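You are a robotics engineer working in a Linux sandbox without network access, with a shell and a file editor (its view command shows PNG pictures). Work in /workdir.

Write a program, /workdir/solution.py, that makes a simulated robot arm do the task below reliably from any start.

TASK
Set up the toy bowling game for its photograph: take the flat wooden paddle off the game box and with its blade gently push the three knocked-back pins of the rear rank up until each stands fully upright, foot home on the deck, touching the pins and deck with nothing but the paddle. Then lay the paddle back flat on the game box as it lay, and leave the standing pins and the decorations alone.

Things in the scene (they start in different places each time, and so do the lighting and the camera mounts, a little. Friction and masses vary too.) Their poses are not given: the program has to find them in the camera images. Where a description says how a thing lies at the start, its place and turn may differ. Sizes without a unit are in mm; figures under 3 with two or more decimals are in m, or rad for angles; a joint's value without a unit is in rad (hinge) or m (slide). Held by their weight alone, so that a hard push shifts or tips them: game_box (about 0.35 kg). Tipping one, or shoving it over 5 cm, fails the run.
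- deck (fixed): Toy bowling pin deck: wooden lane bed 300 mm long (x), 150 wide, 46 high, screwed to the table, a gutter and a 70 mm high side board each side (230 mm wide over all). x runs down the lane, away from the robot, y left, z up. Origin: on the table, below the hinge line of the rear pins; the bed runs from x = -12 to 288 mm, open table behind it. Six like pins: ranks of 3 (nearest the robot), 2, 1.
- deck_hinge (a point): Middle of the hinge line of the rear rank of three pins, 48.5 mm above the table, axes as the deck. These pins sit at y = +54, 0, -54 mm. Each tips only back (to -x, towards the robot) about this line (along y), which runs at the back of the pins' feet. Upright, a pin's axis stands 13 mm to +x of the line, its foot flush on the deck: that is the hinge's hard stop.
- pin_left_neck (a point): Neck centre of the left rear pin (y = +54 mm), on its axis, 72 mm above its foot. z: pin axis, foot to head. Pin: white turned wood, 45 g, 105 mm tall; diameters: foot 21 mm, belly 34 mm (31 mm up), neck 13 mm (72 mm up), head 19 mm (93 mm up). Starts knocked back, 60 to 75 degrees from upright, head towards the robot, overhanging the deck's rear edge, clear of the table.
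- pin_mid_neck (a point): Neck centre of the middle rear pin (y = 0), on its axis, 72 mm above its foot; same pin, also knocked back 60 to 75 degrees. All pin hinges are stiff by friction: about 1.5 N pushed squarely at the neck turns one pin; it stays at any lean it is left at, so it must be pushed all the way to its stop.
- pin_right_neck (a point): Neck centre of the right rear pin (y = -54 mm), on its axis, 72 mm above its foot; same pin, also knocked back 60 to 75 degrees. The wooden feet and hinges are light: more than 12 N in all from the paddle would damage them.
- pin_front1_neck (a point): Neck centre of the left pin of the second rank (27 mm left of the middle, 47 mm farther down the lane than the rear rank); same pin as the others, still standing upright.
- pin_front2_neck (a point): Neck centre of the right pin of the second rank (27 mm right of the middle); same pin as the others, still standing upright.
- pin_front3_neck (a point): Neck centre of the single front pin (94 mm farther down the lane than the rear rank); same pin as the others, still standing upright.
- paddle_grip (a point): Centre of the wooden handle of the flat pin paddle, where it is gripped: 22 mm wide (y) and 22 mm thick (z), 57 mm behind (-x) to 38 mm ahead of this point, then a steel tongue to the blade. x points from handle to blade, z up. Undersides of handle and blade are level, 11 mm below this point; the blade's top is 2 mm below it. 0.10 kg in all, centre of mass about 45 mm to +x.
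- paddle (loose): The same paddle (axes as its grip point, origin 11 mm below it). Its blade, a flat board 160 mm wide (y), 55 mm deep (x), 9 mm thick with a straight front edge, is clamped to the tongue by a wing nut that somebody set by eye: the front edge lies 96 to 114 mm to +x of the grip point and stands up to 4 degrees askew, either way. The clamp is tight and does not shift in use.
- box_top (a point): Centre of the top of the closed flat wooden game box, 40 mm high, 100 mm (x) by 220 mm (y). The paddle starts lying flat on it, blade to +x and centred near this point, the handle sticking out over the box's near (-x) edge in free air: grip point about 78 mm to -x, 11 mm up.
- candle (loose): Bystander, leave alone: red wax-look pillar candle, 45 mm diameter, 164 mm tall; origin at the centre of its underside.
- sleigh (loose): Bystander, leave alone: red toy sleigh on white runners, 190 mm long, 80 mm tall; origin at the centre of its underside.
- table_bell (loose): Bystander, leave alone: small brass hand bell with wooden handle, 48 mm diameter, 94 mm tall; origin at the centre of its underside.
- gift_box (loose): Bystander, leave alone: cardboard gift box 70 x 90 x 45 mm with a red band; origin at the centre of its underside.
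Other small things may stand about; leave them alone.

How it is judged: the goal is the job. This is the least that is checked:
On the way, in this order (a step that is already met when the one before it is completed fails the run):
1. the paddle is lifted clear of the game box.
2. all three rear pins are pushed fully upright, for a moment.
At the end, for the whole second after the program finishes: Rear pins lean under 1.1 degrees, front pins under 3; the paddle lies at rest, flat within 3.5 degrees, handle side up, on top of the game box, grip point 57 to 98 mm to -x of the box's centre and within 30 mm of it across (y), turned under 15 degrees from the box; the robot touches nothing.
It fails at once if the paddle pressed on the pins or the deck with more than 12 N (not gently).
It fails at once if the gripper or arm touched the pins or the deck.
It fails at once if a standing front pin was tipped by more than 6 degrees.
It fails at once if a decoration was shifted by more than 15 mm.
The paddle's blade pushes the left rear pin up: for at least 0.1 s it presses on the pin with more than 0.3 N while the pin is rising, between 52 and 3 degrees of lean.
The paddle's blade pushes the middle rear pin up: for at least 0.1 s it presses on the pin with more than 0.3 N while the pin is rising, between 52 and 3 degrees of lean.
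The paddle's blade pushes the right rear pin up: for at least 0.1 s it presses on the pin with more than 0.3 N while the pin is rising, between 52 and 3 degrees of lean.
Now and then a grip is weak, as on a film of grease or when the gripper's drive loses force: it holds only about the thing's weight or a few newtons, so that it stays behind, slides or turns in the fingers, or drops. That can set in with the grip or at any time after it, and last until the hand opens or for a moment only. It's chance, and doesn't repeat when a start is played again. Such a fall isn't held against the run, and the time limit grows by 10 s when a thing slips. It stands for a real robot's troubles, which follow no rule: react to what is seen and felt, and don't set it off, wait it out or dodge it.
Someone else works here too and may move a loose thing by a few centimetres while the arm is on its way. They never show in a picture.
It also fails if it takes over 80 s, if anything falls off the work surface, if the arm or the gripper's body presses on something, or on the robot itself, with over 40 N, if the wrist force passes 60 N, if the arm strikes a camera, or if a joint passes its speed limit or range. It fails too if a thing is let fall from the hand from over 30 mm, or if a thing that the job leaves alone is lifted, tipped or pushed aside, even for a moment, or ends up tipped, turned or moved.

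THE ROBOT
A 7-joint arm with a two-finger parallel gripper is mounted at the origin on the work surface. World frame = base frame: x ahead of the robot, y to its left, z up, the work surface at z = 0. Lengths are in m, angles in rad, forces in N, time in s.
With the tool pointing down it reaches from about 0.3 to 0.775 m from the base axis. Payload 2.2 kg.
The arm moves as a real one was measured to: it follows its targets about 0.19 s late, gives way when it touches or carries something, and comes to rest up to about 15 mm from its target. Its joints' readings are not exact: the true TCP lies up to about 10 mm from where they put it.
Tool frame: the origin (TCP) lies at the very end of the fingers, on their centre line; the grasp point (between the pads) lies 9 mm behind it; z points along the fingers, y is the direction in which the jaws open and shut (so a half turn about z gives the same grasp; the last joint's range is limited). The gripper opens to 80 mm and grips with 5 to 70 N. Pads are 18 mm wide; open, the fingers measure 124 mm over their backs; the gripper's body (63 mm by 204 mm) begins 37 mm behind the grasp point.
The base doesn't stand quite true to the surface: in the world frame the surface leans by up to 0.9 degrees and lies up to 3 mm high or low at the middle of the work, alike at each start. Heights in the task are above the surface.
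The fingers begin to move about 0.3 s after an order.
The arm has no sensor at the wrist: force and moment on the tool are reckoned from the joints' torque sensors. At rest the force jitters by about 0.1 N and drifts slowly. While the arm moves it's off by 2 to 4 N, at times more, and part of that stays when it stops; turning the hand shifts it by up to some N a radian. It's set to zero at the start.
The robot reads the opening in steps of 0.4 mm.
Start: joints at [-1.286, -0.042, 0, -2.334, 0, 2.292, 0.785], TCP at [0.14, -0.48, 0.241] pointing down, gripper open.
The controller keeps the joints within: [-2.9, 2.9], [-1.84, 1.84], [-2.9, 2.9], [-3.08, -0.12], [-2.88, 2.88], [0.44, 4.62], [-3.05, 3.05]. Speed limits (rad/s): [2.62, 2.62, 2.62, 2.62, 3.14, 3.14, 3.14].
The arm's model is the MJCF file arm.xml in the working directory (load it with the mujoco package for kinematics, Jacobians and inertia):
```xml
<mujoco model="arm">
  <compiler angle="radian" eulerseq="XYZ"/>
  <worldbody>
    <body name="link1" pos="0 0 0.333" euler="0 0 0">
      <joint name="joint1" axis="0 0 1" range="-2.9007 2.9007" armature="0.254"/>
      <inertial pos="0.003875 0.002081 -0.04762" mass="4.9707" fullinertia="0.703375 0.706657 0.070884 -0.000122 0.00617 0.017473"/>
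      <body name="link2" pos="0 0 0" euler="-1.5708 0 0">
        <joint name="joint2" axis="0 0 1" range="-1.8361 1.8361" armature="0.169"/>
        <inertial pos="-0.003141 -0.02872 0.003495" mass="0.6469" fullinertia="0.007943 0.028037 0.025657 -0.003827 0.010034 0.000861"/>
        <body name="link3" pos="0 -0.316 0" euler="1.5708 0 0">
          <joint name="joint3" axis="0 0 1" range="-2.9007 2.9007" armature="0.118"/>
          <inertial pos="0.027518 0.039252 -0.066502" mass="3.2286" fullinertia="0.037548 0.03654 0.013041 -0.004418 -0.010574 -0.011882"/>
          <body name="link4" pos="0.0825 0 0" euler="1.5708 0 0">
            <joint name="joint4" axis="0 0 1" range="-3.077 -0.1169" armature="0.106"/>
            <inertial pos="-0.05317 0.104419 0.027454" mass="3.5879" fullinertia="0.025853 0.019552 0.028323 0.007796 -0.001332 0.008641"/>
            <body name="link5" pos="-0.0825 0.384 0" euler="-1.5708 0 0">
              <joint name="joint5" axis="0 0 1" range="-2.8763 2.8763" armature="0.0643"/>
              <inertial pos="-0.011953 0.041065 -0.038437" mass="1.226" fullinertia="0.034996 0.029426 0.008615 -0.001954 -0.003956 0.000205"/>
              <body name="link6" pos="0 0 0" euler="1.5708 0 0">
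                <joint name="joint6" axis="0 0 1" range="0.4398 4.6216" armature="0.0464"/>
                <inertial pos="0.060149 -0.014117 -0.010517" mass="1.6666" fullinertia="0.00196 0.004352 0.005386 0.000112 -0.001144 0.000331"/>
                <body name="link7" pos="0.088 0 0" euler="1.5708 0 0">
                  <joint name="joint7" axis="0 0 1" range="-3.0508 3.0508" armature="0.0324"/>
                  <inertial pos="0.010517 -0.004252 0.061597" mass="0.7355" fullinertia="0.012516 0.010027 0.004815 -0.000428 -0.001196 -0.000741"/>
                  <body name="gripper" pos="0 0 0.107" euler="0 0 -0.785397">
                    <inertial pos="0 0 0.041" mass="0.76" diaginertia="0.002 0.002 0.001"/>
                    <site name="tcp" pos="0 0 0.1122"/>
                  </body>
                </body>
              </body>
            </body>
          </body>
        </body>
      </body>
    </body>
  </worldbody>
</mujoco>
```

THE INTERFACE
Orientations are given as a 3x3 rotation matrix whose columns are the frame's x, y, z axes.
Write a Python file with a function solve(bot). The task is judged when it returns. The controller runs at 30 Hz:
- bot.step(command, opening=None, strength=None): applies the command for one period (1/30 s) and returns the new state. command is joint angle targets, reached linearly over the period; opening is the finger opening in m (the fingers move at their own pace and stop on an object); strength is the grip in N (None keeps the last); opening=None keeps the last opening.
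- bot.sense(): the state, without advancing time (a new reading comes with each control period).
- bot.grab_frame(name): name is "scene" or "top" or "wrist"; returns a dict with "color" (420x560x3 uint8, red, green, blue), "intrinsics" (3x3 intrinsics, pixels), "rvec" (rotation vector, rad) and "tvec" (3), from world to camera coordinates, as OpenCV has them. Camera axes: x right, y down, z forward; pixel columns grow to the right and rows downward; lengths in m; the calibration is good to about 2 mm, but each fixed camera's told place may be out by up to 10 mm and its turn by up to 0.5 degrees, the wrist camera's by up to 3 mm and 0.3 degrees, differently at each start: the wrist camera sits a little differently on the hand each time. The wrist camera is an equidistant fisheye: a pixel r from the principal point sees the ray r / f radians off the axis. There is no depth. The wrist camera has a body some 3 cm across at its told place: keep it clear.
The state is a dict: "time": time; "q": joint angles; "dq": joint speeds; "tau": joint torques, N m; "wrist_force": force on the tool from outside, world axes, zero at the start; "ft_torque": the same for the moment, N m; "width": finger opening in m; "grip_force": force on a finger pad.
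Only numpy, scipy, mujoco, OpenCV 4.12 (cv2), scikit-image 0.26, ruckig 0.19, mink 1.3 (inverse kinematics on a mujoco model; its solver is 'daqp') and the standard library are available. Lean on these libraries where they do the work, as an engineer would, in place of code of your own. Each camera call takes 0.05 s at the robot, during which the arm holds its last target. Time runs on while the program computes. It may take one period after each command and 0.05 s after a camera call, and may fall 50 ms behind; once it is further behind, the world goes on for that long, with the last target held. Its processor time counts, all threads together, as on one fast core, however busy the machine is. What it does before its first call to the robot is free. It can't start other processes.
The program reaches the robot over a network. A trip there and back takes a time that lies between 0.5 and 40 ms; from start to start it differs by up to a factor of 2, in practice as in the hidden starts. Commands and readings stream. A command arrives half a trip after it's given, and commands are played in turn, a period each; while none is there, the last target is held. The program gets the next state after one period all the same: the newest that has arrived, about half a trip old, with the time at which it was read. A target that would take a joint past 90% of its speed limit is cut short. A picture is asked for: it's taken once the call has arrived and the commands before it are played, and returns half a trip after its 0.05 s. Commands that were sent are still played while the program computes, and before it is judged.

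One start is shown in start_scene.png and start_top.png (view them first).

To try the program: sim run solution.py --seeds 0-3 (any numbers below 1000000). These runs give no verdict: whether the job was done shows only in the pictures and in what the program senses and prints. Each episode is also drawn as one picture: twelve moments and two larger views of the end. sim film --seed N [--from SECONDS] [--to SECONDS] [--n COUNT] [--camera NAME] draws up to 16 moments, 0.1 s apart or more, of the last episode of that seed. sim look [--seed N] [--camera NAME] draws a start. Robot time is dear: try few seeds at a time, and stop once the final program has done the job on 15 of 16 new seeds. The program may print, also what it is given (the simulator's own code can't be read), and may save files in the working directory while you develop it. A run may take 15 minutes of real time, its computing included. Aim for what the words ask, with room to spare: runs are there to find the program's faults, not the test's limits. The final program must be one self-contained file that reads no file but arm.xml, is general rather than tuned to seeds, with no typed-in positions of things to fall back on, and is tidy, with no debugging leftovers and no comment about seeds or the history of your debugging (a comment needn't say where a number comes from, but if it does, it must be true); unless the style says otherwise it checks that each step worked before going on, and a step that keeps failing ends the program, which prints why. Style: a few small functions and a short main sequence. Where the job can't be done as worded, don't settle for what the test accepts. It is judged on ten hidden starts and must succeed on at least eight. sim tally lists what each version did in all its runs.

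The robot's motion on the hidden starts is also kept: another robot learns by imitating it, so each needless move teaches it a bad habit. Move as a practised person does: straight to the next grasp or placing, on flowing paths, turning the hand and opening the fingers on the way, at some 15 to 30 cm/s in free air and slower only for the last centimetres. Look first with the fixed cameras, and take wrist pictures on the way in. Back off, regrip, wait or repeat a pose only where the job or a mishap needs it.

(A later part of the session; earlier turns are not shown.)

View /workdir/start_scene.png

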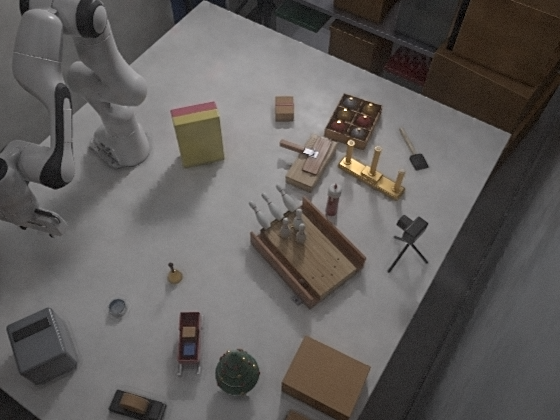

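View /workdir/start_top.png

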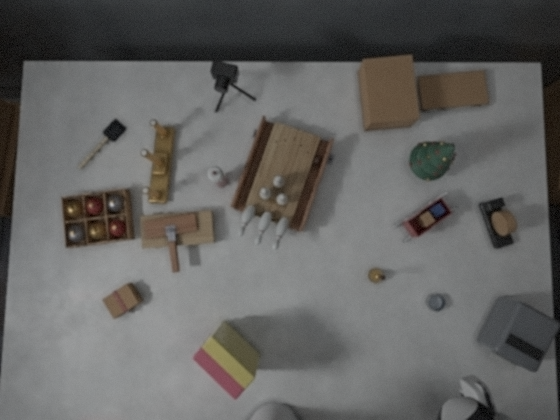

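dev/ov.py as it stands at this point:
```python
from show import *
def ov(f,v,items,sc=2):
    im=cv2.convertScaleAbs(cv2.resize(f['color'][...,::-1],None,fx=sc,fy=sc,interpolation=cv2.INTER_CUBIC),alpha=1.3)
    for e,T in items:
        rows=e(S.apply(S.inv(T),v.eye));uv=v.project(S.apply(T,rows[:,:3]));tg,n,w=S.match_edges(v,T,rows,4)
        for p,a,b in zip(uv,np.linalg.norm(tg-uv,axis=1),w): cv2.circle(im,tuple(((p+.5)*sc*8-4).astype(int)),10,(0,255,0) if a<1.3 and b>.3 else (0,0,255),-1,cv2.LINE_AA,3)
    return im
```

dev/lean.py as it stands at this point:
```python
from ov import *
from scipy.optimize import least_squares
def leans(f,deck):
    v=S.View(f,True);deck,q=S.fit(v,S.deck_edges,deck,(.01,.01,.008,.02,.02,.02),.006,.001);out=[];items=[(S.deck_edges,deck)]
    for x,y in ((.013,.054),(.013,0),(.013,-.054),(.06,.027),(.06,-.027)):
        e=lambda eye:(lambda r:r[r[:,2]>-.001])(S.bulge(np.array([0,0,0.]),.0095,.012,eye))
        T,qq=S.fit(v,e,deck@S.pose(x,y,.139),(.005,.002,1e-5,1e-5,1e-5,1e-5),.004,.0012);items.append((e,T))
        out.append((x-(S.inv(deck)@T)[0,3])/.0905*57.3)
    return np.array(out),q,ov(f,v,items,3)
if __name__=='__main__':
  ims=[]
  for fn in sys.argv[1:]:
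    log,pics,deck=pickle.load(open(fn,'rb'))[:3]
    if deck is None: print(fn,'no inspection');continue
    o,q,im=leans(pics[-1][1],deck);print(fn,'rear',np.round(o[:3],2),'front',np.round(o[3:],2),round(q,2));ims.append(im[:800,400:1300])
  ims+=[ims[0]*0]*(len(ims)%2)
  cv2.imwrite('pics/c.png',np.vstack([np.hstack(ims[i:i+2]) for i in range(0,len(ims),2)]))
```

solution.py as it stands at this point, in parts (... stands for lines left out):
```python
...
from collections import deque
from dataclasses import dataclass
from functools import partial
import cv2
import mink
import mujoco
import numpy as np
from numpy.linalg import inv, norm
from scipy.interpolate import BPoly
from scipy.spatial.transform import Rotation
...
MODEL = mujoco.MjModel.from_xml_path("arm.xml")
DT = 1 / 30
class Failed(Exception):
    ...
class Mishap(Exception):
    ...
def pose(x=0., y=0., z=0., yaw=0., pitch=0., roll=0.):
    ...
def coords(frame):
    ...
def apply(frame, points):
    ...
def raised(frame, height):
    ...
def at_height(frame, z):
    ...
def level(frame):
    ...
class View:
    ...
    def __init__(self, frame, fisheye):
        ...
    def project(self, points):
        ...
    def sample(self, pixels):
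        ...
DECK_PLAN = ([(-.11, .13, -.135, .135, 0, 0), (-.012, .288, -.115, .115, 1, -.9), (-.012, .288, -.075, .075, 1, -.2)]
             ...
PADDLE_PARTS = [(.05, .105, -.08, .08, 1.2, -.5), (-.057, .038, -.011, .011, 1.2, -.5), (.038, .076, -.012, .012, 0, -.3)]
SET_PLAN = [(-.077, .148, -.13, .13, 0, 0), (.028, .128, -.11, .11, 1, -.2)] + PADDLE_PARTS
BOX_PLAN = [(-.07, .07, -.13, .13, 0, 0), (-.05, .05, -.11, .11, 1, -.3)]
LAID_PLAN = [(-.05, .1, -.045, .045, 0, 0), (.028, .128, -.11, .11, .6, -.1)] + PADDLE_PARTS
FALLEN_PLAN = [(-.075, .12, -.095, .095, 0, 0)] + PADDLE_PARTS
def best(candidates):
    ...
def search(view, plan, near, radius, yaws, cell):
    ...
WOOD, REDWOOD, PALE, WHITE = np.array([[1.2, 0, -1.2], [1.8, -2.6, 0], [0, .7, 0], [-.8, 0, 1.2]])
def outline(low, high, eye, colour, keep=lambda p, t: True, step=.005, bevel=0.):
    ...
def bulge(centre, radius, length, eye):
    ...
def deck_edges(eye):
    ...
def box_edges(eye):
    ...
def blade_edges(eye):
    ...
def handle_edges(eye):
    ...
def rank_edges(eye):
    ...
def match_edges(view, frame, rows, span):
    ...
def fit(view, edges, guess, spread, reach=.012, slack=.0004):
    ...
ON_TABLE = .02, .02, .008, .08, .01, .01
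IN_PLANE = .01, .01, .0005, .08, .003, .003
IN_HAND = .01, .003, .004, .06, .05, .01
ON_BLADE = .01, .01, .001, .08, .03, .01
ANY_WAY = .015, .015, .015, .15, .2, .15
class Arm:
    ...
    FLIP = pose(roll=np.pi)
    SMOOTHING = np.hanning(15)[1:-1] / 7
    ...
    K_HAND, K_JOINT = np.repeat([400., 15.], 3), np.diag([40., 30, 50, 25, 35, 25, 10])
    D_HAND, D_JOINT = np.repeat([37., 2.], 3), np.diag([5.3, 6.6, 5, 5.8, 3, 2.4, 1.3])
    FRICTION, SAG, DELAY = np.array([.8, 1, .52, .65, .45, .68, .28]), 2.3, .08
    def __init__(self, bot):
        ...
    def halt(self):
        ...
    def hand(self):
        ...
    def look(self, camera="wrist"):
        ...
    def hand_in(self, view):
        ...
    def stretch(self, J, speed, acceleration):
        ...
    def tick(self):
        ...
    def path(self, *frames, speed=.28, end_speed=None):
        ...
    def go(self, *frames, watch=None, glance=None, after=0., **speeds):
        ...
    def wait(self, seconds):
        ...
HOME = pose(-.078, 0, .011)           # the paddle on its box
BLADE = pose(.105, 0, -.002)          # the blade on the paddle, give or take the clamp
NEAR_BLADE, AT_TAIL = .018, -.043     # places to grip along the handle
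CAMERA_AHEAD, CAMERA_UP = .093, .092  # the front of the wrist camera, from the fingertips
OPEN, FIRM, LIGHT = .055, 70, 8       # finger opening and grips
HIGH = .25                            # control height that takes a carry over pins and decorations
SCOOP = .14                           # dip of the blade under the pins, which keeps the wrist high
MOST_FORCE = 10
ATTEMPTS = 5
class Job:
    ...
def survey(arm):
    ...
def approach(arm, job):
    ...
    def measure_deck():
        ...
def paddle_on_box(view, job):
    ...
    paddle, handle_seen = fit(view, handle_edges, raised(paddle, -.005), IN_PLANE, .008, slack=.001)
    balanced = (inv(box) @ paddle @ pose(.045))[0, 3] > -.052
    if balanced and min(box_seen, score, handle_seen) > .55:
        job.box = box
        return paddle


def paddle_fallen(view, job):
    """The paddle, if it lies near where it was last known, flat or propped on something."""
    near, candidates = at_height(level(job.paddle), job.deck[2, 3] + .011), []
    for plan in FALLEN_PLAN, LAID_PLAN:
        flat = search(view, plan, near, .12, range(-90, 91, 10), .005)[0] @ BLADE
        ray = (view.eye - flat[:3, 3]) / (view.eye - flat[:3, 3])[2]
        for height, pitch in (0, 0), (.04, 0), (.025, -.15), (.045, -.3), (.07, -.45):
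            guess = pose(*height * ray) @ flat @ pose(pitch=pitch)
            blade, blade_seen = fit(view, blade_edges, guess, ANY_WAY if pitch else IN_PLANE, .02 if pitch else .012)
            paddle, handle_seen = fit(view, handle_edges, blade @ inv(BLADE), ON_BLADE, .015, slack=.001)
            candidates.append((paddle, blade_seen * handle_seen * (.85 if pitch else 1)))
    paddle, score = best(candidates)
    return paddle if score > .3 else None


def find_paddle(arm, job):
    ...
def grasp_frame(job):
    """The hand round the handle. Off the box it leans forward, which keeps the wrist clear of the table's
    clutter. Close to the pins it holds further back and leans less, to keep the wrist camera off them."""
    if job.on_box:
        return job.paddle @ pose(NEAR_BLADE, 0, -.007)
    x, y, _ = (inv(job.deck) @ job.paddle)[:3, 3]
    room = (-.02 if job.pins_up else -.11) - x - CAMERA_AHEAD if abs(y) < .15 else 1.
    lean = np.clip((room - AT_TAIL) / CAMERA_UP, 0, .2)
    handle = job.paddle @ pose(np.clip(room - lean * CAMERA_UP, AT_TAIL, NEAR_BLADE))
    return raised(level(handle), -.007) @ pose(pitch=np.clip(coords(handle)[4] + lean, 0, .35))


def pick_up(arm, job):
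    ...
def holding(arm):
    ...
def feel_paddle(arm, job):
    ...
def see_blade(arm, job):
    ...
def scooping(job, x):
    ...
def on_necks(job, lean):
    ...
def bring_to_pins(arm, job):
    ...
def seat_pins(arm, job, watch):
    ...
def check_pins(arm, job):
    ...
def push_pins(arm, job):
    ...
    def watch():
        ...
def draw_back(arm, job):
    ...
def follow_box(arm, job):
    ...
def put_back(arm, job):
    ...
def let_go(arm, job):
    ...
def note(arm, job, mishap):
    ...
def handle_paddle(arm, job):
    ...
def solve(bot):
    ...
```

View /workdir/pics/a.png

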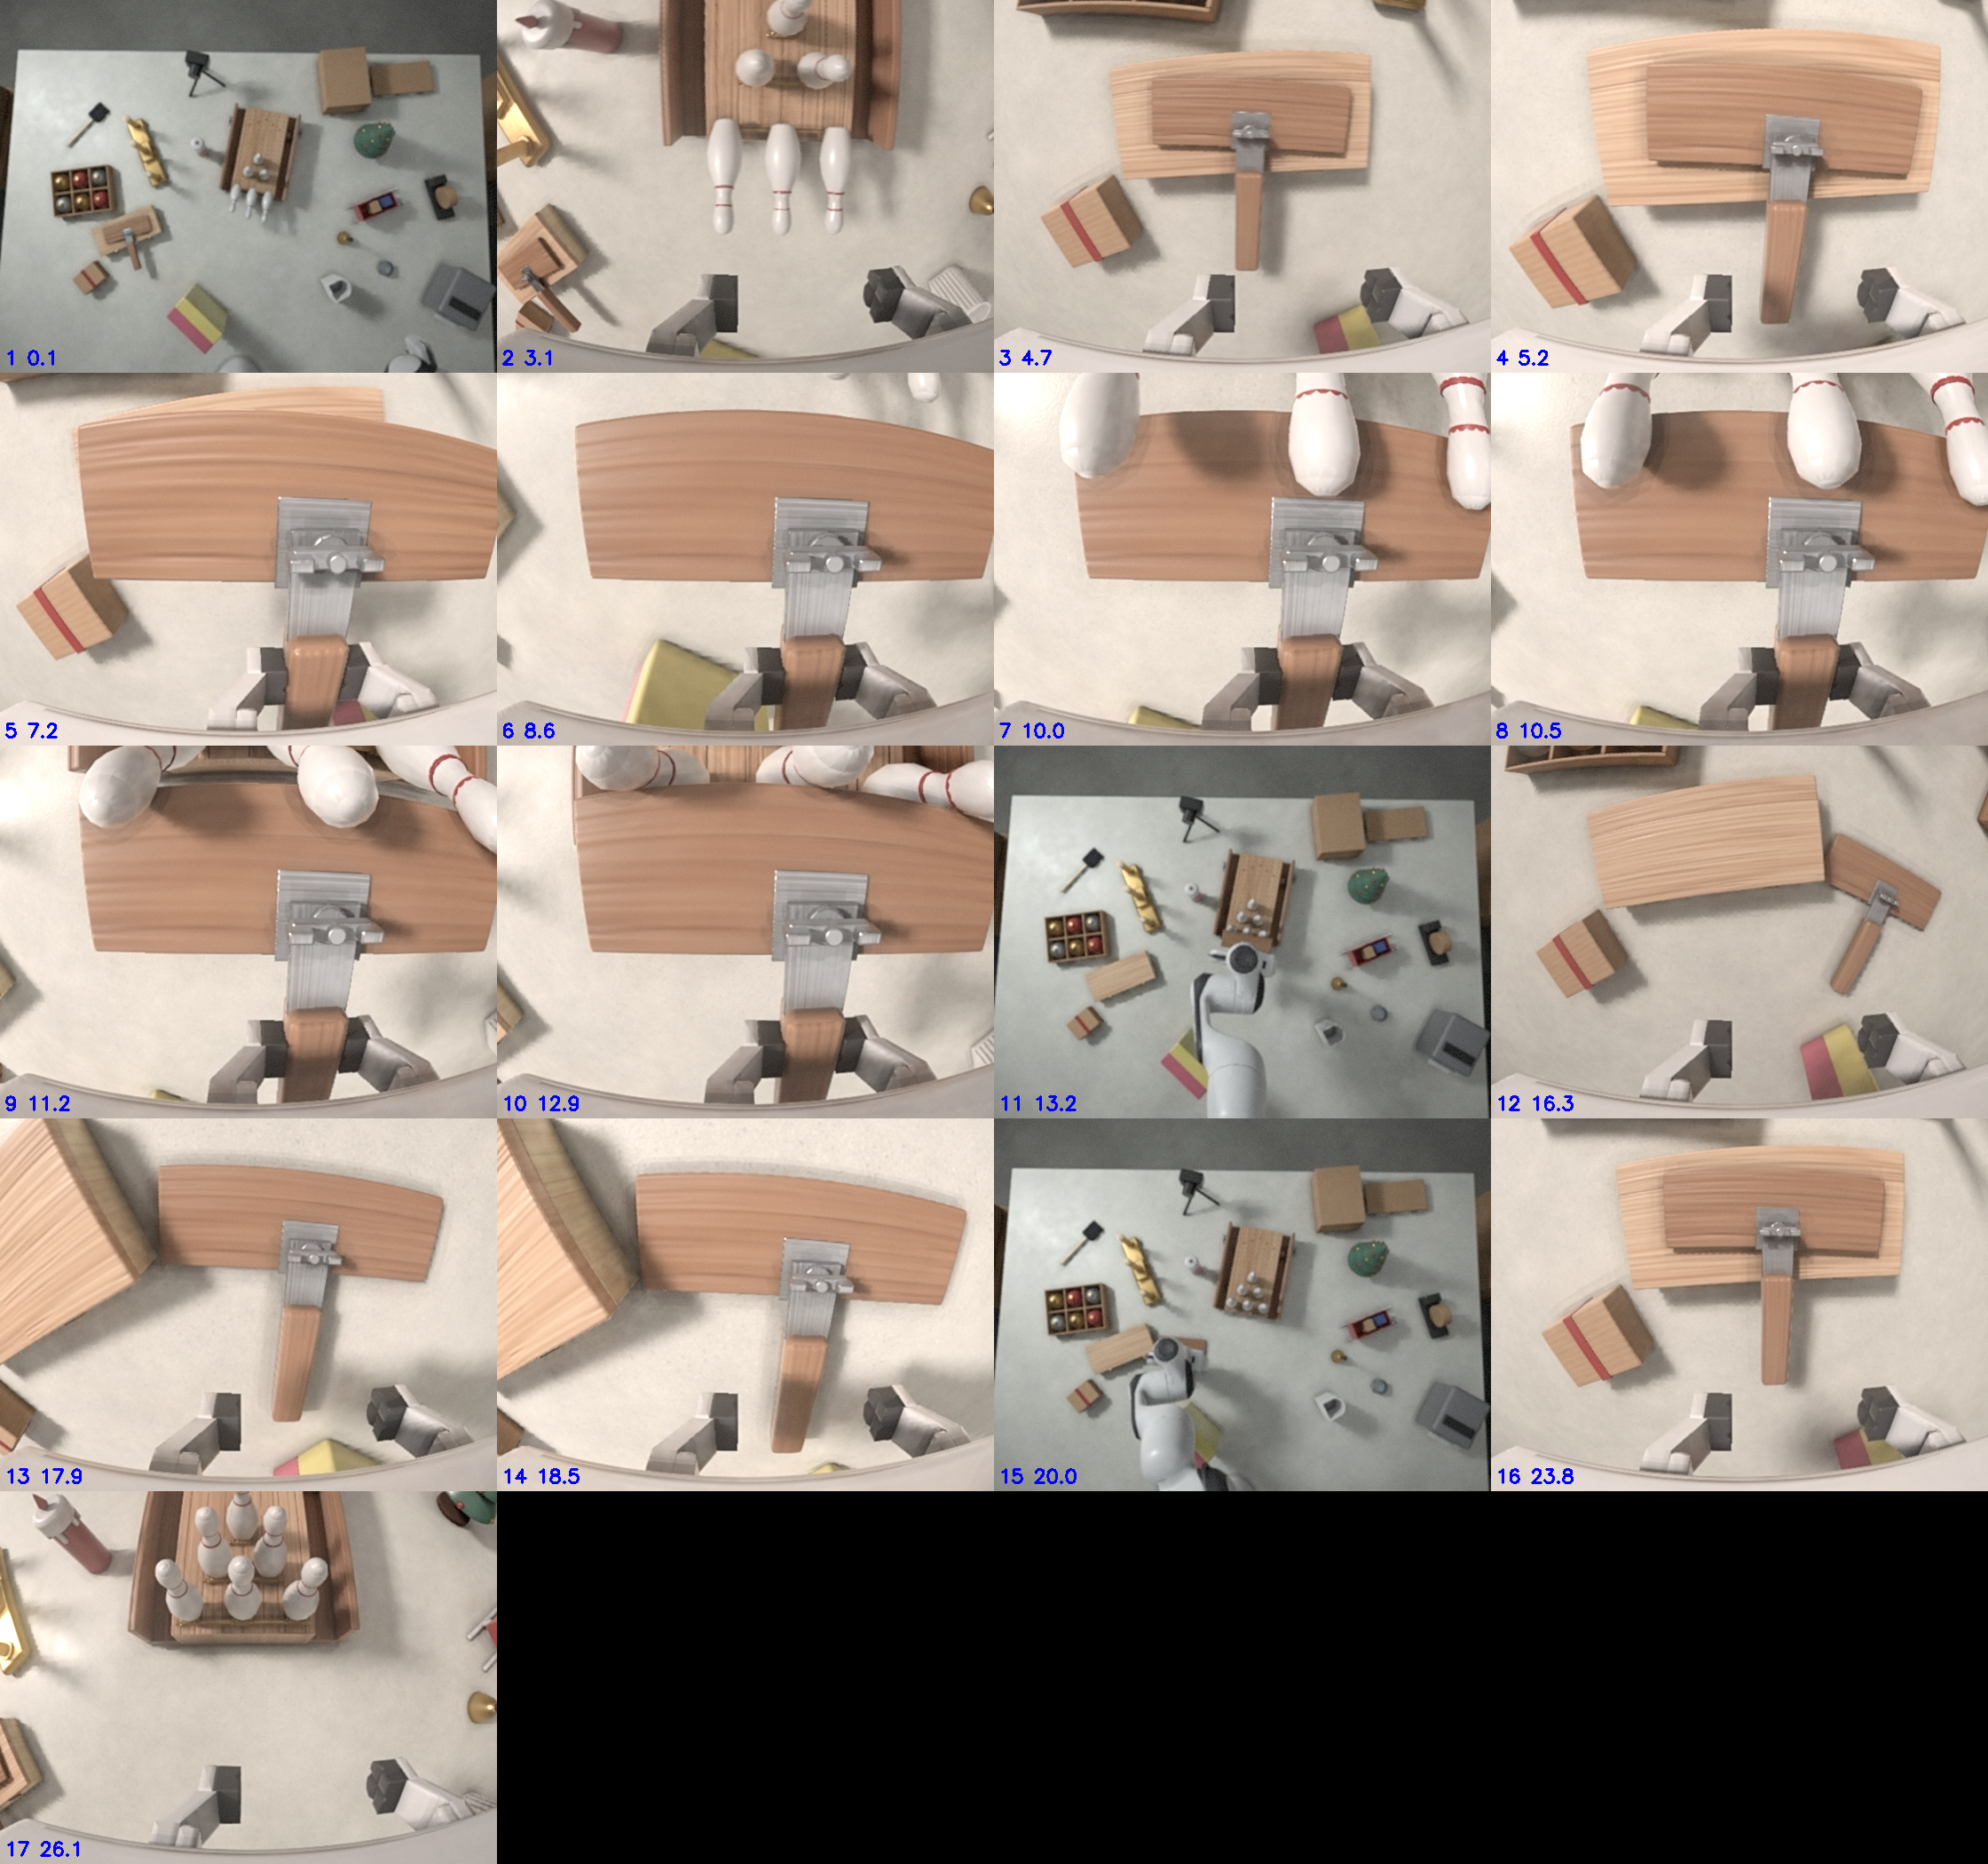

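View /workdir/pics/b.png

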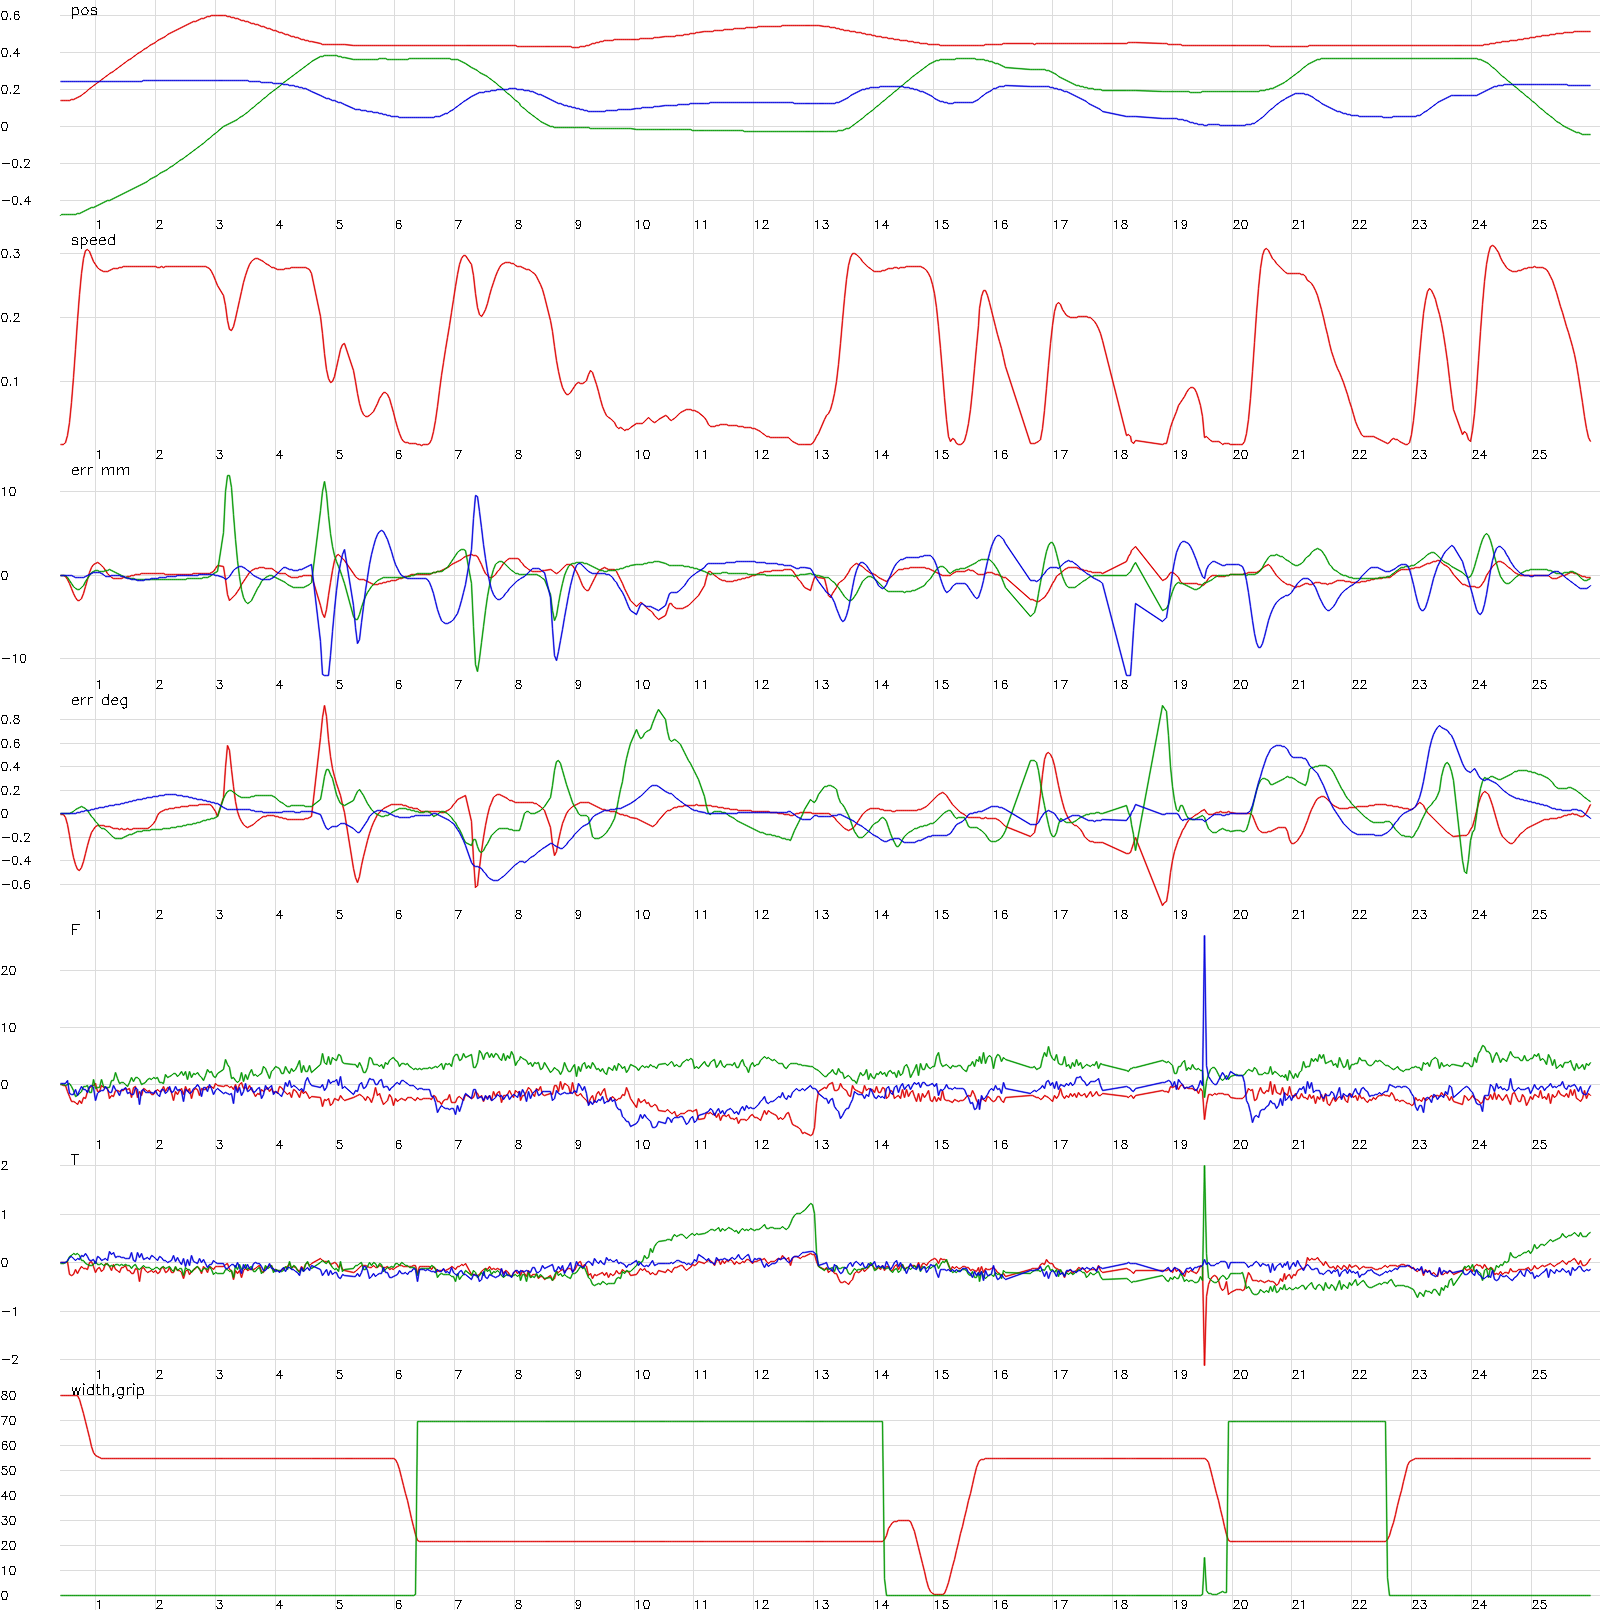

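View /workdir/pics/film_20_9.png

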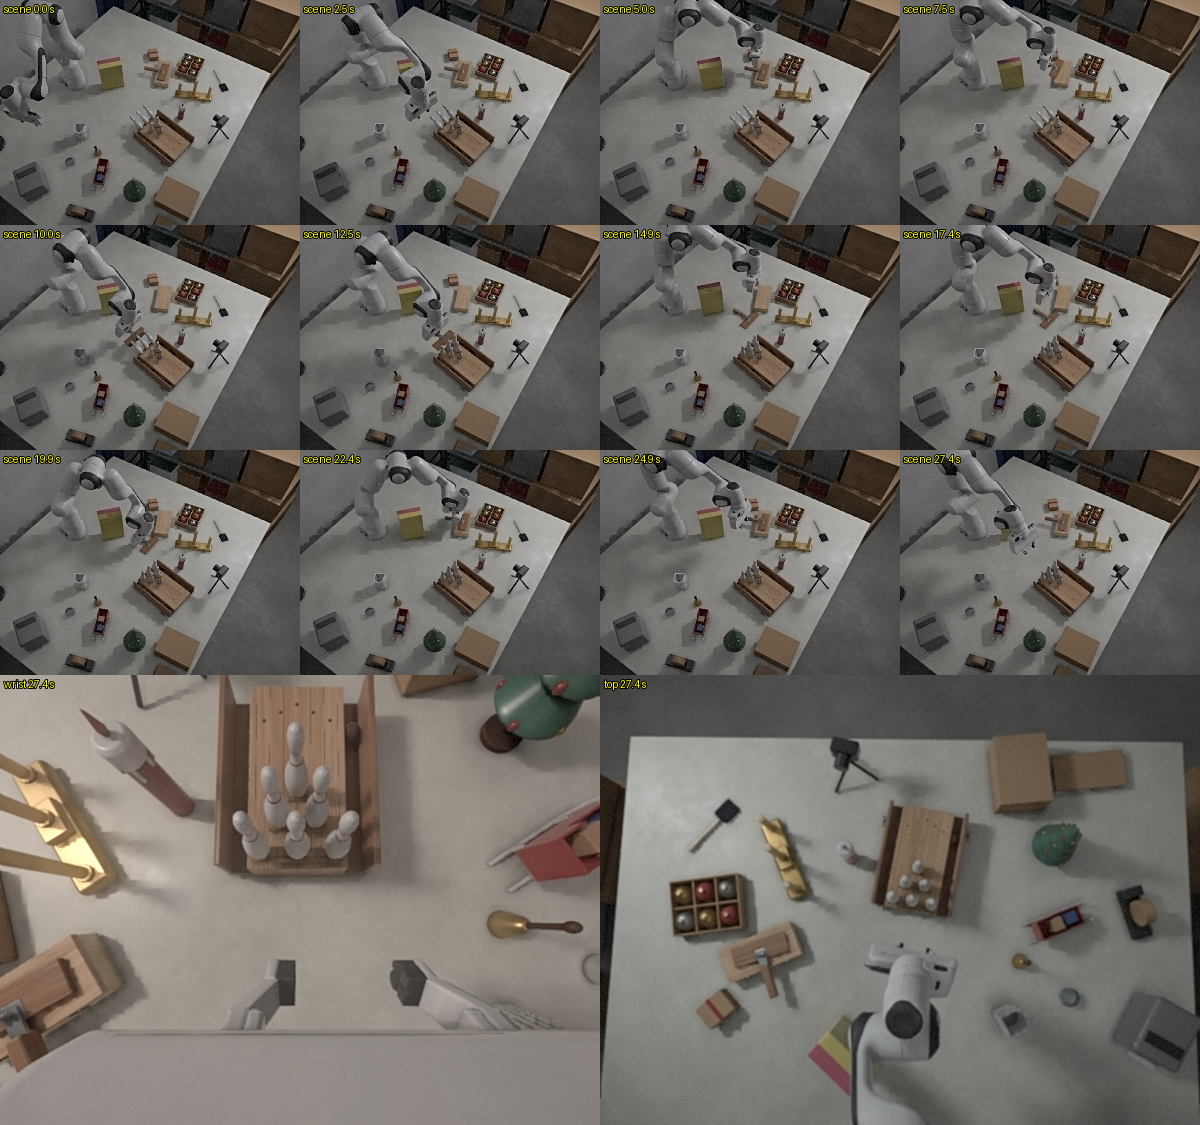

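```bash
cd /workdir; python - <<'E'
s=open('solution.py').read()
def rep(a,b):
    global s
    assert s.count(a)==1,a
    s=s.replace(a,b)
rep('''    return raised(level(handle), -.007) @ pose(pitch=np.clip(coords(handle)[4] + lean, 0, .35))''','''    tips = max(handle[2, 3] - .006, table_height(job) + .006)
    return at_height(level(handle), tips) @ pose(pitch=np.clip(coords(handle)[4] + lean, 0, .35))''')
rep("job.deck[2, 3] + .011), []","table_height(job) + .011), []")
rep('''def paddle_fallen(''','''def table_height(job):
    return (job.deck[2, 3] + job.box[2, 3] - .04) / 2


def paddle_fallen(''')
open('solution.py','w').write(s)
E
for s in $(seq 10 39); do sim look --seed $s --camera top; done | sed 's/picture: //' > /tmp/looks; python - <<'E'
import cv2,numpy as np
L=[cv2.convertScaleAbs(cv2.imread(l.strip())[70:400,60:440],alpha=1.4) for l in open('/tmp/looks')]
for i,l in enumerate(L): cv2.putText(l,str(i+10),(5,25),0,.8,(255,0,0),2)
cv2.imwrite('/workdir/pics/a.png',np.vstack([np.hstack(L[i:i+5]) for i in range(0,30,5)]))
E
```

View /workdir/pics/a.png

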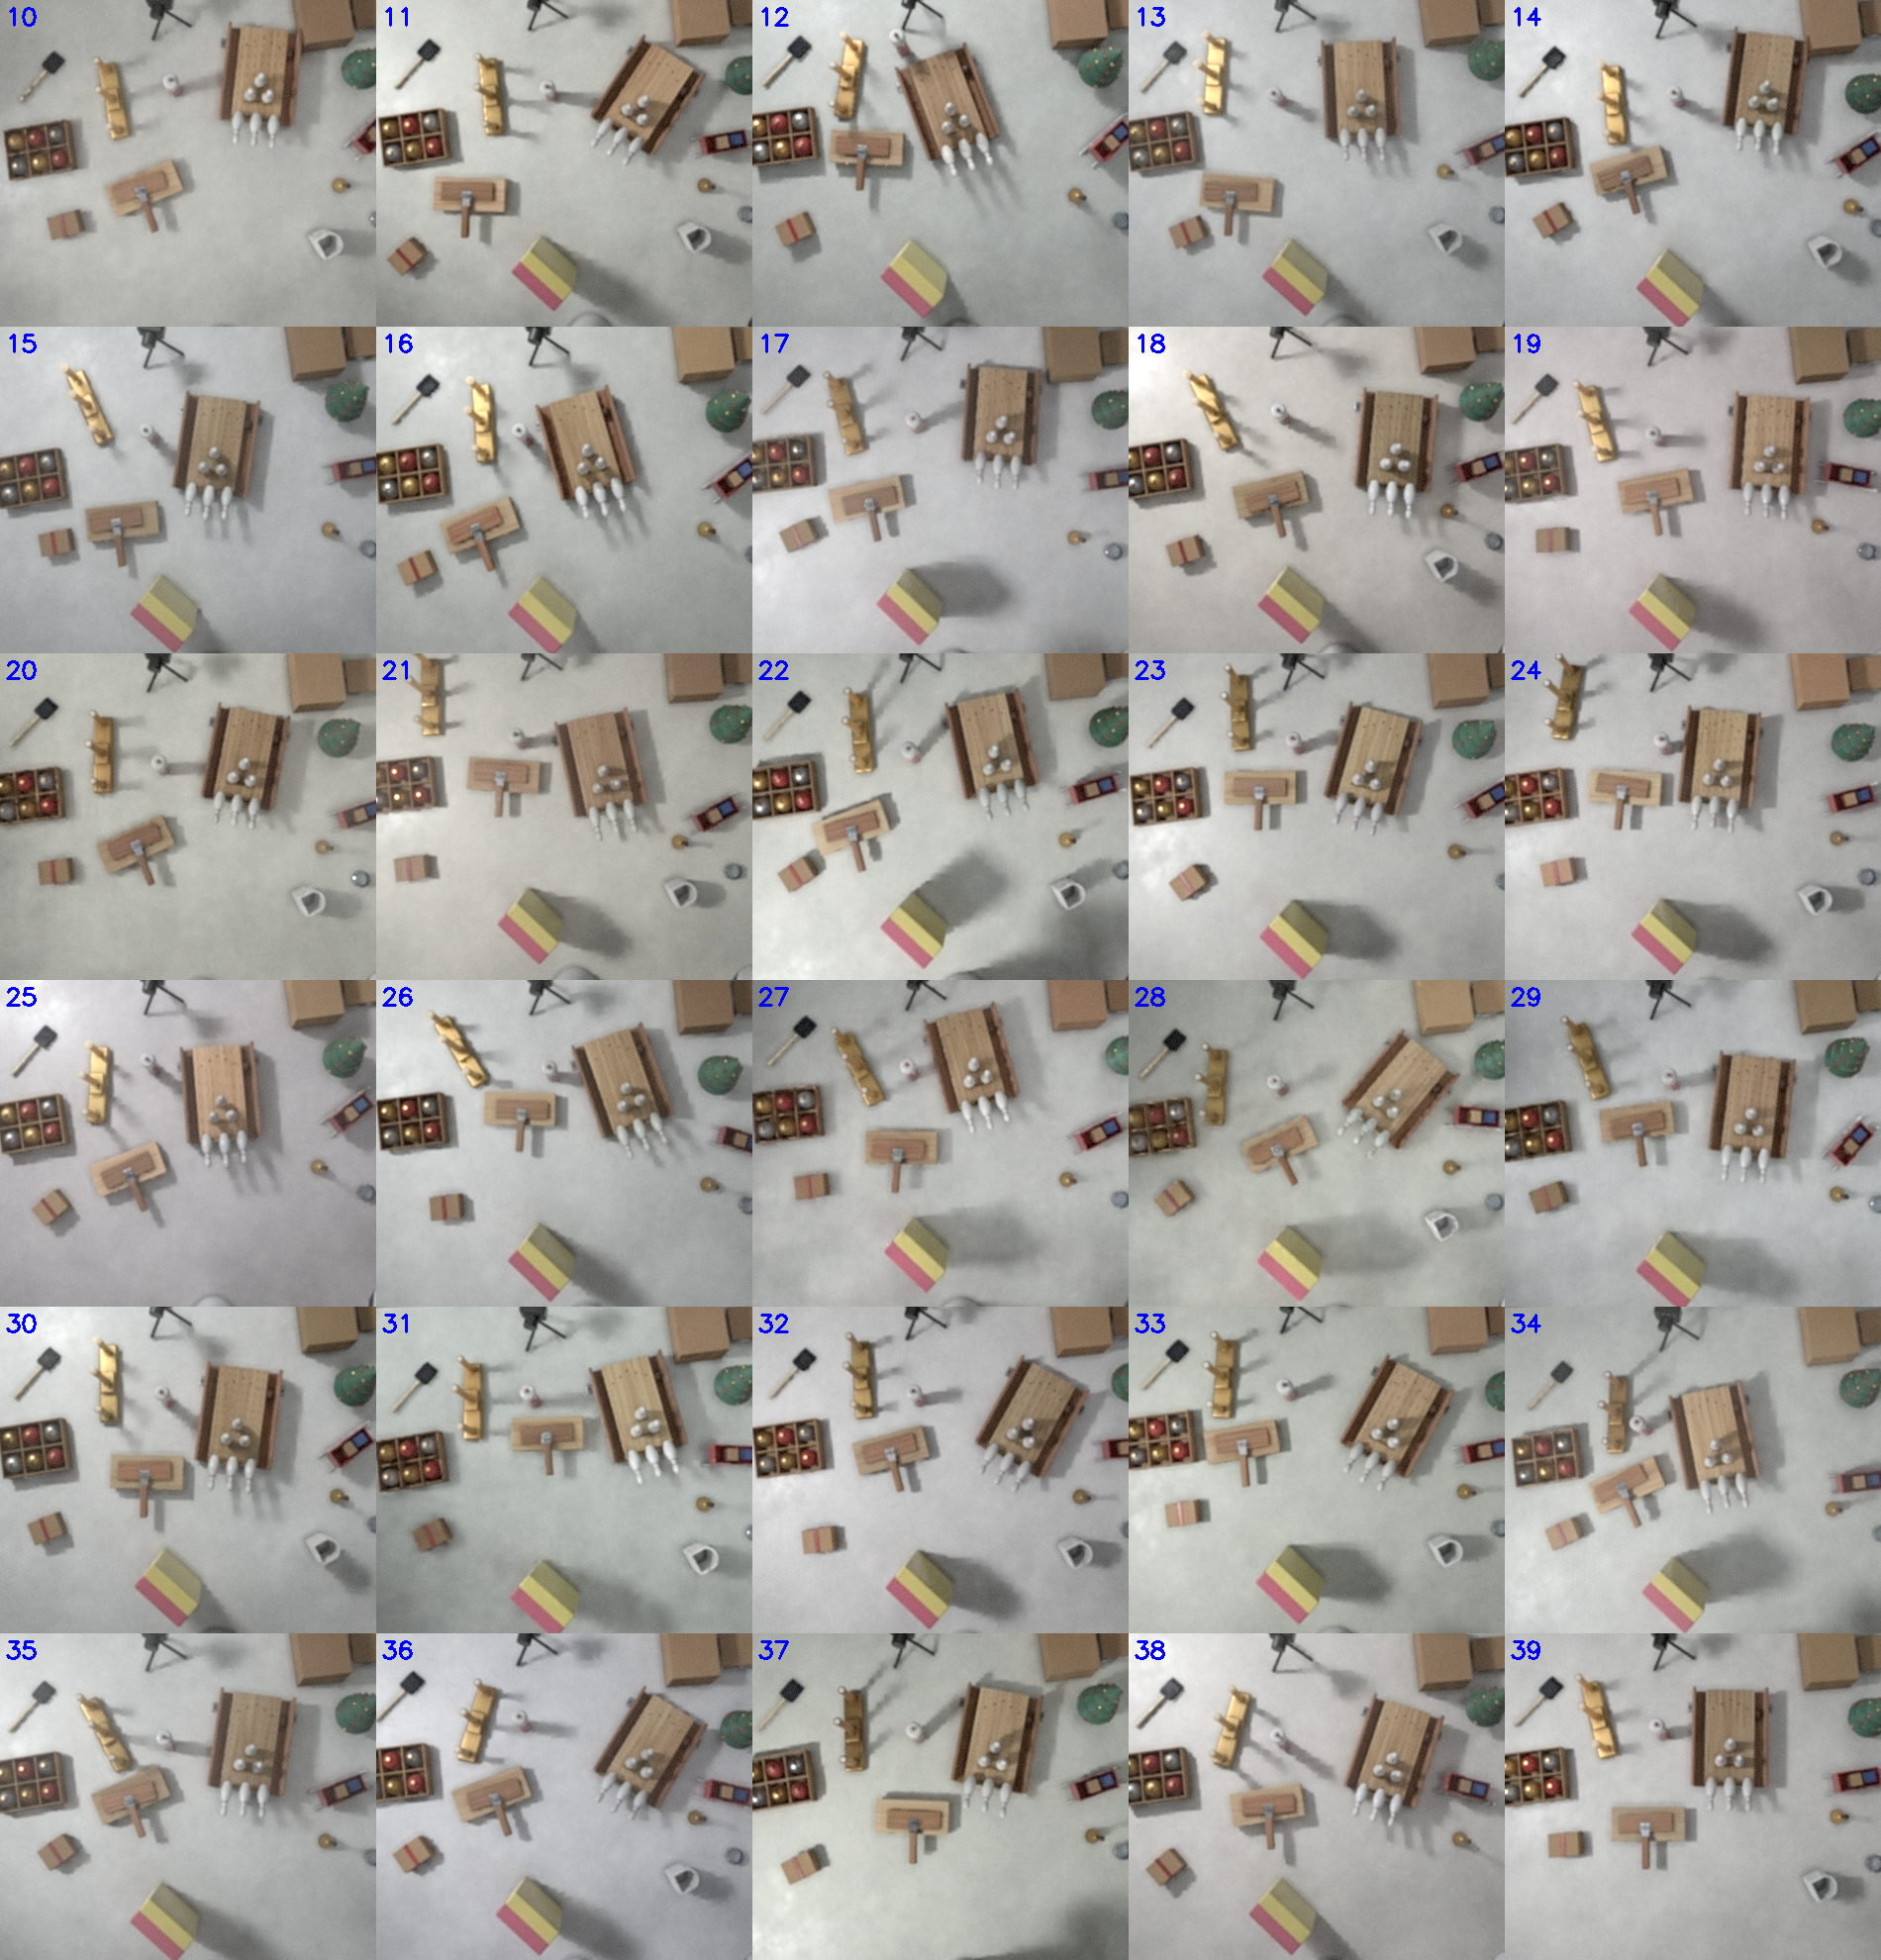

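```bash
cd /workdir; cat > dev/t8.py <<'E'
from ov import *
from types import SimpleNamespace as NS
import glob
f0=pickle.load(open('data/cap0.pkl','rb'))['top'];of=S.fit;Q=[]
def fit(*a,**k): r=of(*a,**k);Q.append(round(r[1],2));return r
S.fit=fit
for i,l in enumerate(open('/tmp/looks')):
    f=dict(f0,color=cv2.imread(l.strip())[...,::-1].copy());Q.clear()
    try: j=S.survey(NS(look=lambda c:S.View(f,False)));print(i+10,Q,S.coords(j.deck)[[0,1,3]],S.coords(j.box)[[0,1,3]])
    except S.Failed as e: print(i+10,e,Q)
rng=np.random.default_rng(0);bad=n=0
for fn in sorted(glob.glob('data/r217????.pkl')):
    d=pickle.load(open(fn,'rb'))
    for k in(3,4):
        v=S.View(d[1][k][1],True);job=NS(box=d[3]['box']);p0=S.paddle_on_box(v,job);b0=job.box
        for _ in range(5):
            a=rng.uniform(0,6.28);r=rng.uniform(.015,.05);job.box=b0@S.pose(r*np.cos(a),r*np.sin(a),0,rng.uniform(-.2,.2));p=S.paddle_on_box(v,job);n+=1
            if p is None or abs(S.coords(S.inv(p0)@p)[:3]).max()>.002: bad+=1;print(fn,k,r,a,None if p is None else S.coords(S.inv(p0)@p))
print(bad,n)
E
python dev/t8.py
```

```bash
cd /workdir; (sim run dev/rec.py --seeds 15-16 >/tmp/oA &  sim run dev/rec.py --seeds 26 >/tmp/oB & sim run dev/rec.py --seeds 12 >/tmp/oD; wait); cat /tmp/oA /tmp/oB /tmp/oD;  python dev/lean.py $(grep -ho '/workdir/data/r.*pkl' /tmp/o[ABD])
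```

```text
10 [np.float64(0.84), np.float64(0.97)] [ 0.7002 -0.1429 -0.1042] [0.4816 0.1985 0.3979]
11 [np.float64(0.85), np.float64(0.82)] [ 0.6559 -0.1173 -0.5753] [ 0.4617  0.3585 -0.0184]
12 [np.float64(0.91), np.float64(0.93)] [ 0.6189 -0.0054  0.3625] [ 0.6069  0.2928 -0.0452]
13 the top camera does not show both deck and game box [np.float64(0.87), np.float64(0.34)]
14 [np.float64(0.85), np.float64(0.98)] [ 0.6768 -0.1393 -0.1249] [0.536  0.262  0.2645]
15 [np.float64(0.9), np.float64(0.96)] [ 0.5621 -0.0037 -0.1345] [0.4623 0.2662 0.124 ]
16 [np.float64(0.88), np.float64(0.95)] [ 0.5712 -0.0372  0.2825] [0.4493 0.3211 0.3819]
17 [np.float64(0.86), np.float64(1.0)] [ 0.6553 -0.1122 -0.0617] [0.5292 0.291  0.2165]
18 [np.float64(0.9), np.float64(0.93)] [ 0.5758 -0.1654 -0.0916] [0.5441 0.2055 0.2413]
19 [np.float64(0.93), np.float64(0.99)] [ 0.5669 -0.1607 -0.068 ] [0.5556 0.1794 0.2032]
20 [np.float64(0.84), np.float64(0.95)] [ 0.6099 -0.0868 -0.1826] [0.473  0.2245 0.4325]
21 [np.float64(0.86), np.float64(0.98)] [ 0.5904 -0.0766  0.221 ] [ 0.6876  0.2568 -0.0611]
22 [np.float64(0.9), np.float64(0.99)] [ 0.6472 -0.1205  0.2172] [0.524  0.341  0.3709]
23 [np.float64(0.82), np.float64(1.0)] [ 0.6025 -0.071  -0.267 ] [0.6491 0.2412 0.0148]
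24 [np.float64(0.83), np.float64(0.99)] [ 0.6047 -0.0047 -0.0926] [ 0.6484  0.2778 -0.0526]
25 [np.float64(0.81), np.float64(0.95)] [ 0.5784 -0.0464  0.0894] [0.4782 0.2493 0.3701]
26 [np.float64(0.88), np.float64(1.0)] [ 0.6232 -0.1593  0.3397] [ 0.6666  0.2046 -0.0157]
27 [np.float64(0.93), np.float64(0.97)] [ 0.6928 -0.0648  0.2669] [ 0.5449  0.185  -0.0012]
28 [np.float64(0.88), np.float64(0.99)] [ 0.6214 -0.1052 -0.687 ] [0.5563 0.1797 0.4409]
29 [np.float64(0.94), np.float64(1.0)] [ 0.5396 -0.0983 -0.1155] [0.6253 0.2384 0.1385]
30 [np.float64(0.86), np.float64(0.95)] [ 0.5878 -0.0717 -0.1221] [ 0.5524  0.1899 -0.0179]
31 [np.float64(0.88), np.float64(1.0)] [ 0.6237 -0.1972  0.2672] [0.672  0.1168 0.03  ]
32 [np.float64(0.9), np.float64(1.0)] [ 0.6013 -0.1463 -0.497 ] [0.6199 0.2185 0.2745]
33 [np.float64(0.86), np.float64(1.0)] [ 0.6018 -0.1124 -0.496 ] [0.6447 0.2976 0.1844]
34 [np.float64(0.83), np.float64(0.87)] [ 0.5264 -0.0293  0.2037] [0.5104 0.2698 0.412 ]
35 [np.float64(0.86), np.float64(0.98)] [ 0.5894 -0.1097 -0.1359] [0.5629 0.2404 0.4273]
36 [np.float64(0.92), np.float64(1.0)] [ 0.5941 -0.1275 -0.5406] [0.566  0.2873 0.3774]
37 [np.float64(0.84), np.float64(0.98)] [ 0.5998 -0.0826 -0.1741] [ 0.4976  0.1488 -0.0281]
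38 [np.float64(0.87), np.float64(0.98)] [ 0.5707 -0.1308 -0.3145] [0.5323 0.2165 0.1655]
39 [np.float64(0.84), np.float64(0.99)] [ 0.6029 -0.0475 -0.006 ] [0.475  0.1979 0.0153]
0 60
```

```text
seed 15: ran (19.22 s, 0.39 s of it while the program computed)
  peaks (forces smoothed over 0.04 s; joint_speed as a share of its limit): {'wrist_N': 6.02, 'joint_speed': 0.3}
  printed:
      found 4.1 True [ 0.408   0.2741  0.0572  0.1282 -0.0021 -0.0036] [-0.0782  0.012   0.0377]
      found 4.7 True [ 0.4086  0.2736  0.0567  0.1463  0.0022 -0.0017] [-0.0786  0.0116  0.0538]
    Pins on their stops, the blade +0.12 deg from square
      found 16.1 True [ 0.409   0.2758  0.0599  0.111   0.004  -0.0007] [-0.078   0.0144  0.0211]
    Done: paddle -0, +14 mm and +1.2 deg from centred on its box
    end 16.1333
    /workdir/data/r2179242.pkl
seed 16: ran (20.72 s, 0.4 s of it while the program computed)
  peaks (forces smoothed over 0.04 s; joint_speed as a share of its limit): {'wrist_N': 6.19, 'joint_speed': 0.38}
  printed:
      found 4.3 True [ 0.3908  0.3114  0.0584  0.4032  0.003  -0.0049] [-0.0822  0.0078  0.0345]
      found 4.9 True [ 0.3908  0.3125  0.0591  0.396   0.0038 -0.0042] [-0.0819  0.0075  0.0257]
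    Pins on their stops, the blade +0.05 deg from square
      found 17.2 True [ 0.3908  0.312   0.0592  0.4007  0.0048 -0.0027] [-0.0824  0.0077  0.0313]
    Done: paddle -4, +8 mm and +1.8 deg from centred on its box
    end 17.25
    /workdir/data/r2179061.pkl
seed 15 drawn, picture: /workdir/pics/film_24_15.png
seed 16 drawn, picture: /workdir/pics/film_24_16.png
2 run
seed 26: ran (5.41 s, 0.25 s of it while the program computed)
  peaks (forces smoothed over 0.04 s; joint_speed as a share of its limit): {'wrist_N': 3.6, 'joint_speed': 0.49}
  printed:
    Stopped: the wrist camera does not show the deck
    end 2.9333
    /workdir/data/r2178642.pkl
seed 26 drawn, picture: /workdir/pics/film_25_26.png
1 run
seed 12: ran (20.85 s, 0.25 s of it while the program computed)
  peaks (forces smoothed over 0.04 s; joint_speed as a share of its limit): {'wrist_N': 6.19, 'joint_speed': 0.53}
  printed:
      found 4.2 True [ 0.5257  0.3018  0.0589 -0.0364  0.0011 -0.0019] [-0.0744  0.0091  0.0024]
      found 4.8 True [ 0.525   0.3025  0.0588 -0.0385  0.002  -0.0039] [-0.0747  0.0087 -0.0013]
    Pins on their stops, the blade +0.36 deg from square
    At 14.7 s the paddle moved in the fingers
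      found 17.5 True [ 0.5327  0.301   0.0592 -0.0435  0.0045 -0.0026] [-0.0675  0.0081 -0.0046]
    Done: paddle +10, +8 mm and -0.3 deg from centred on its box
    end 17.475
    /workdir/data/r2179108.pkl
seed 12 drawn, picture: /workdir/pics/film_22_12.png
1 run
/workdir/data/r2179242.pkl rear [0.25 0.41 0.35] front [-0.28 -0.03] 0.76
/workdir/data/r2179061.pkl rear [0.22 0.32 0.38] front [-0.39 -0.18] 0.77
/workdir/data/r2178642.pkl rear [-2.17  0.02  0.41] front [ 0.18 -0.79] 0.17
/workdir/data/r2179108.pkl rear [0.42 0.44 0.54] front [-0.32 -0.17] 0.77
```

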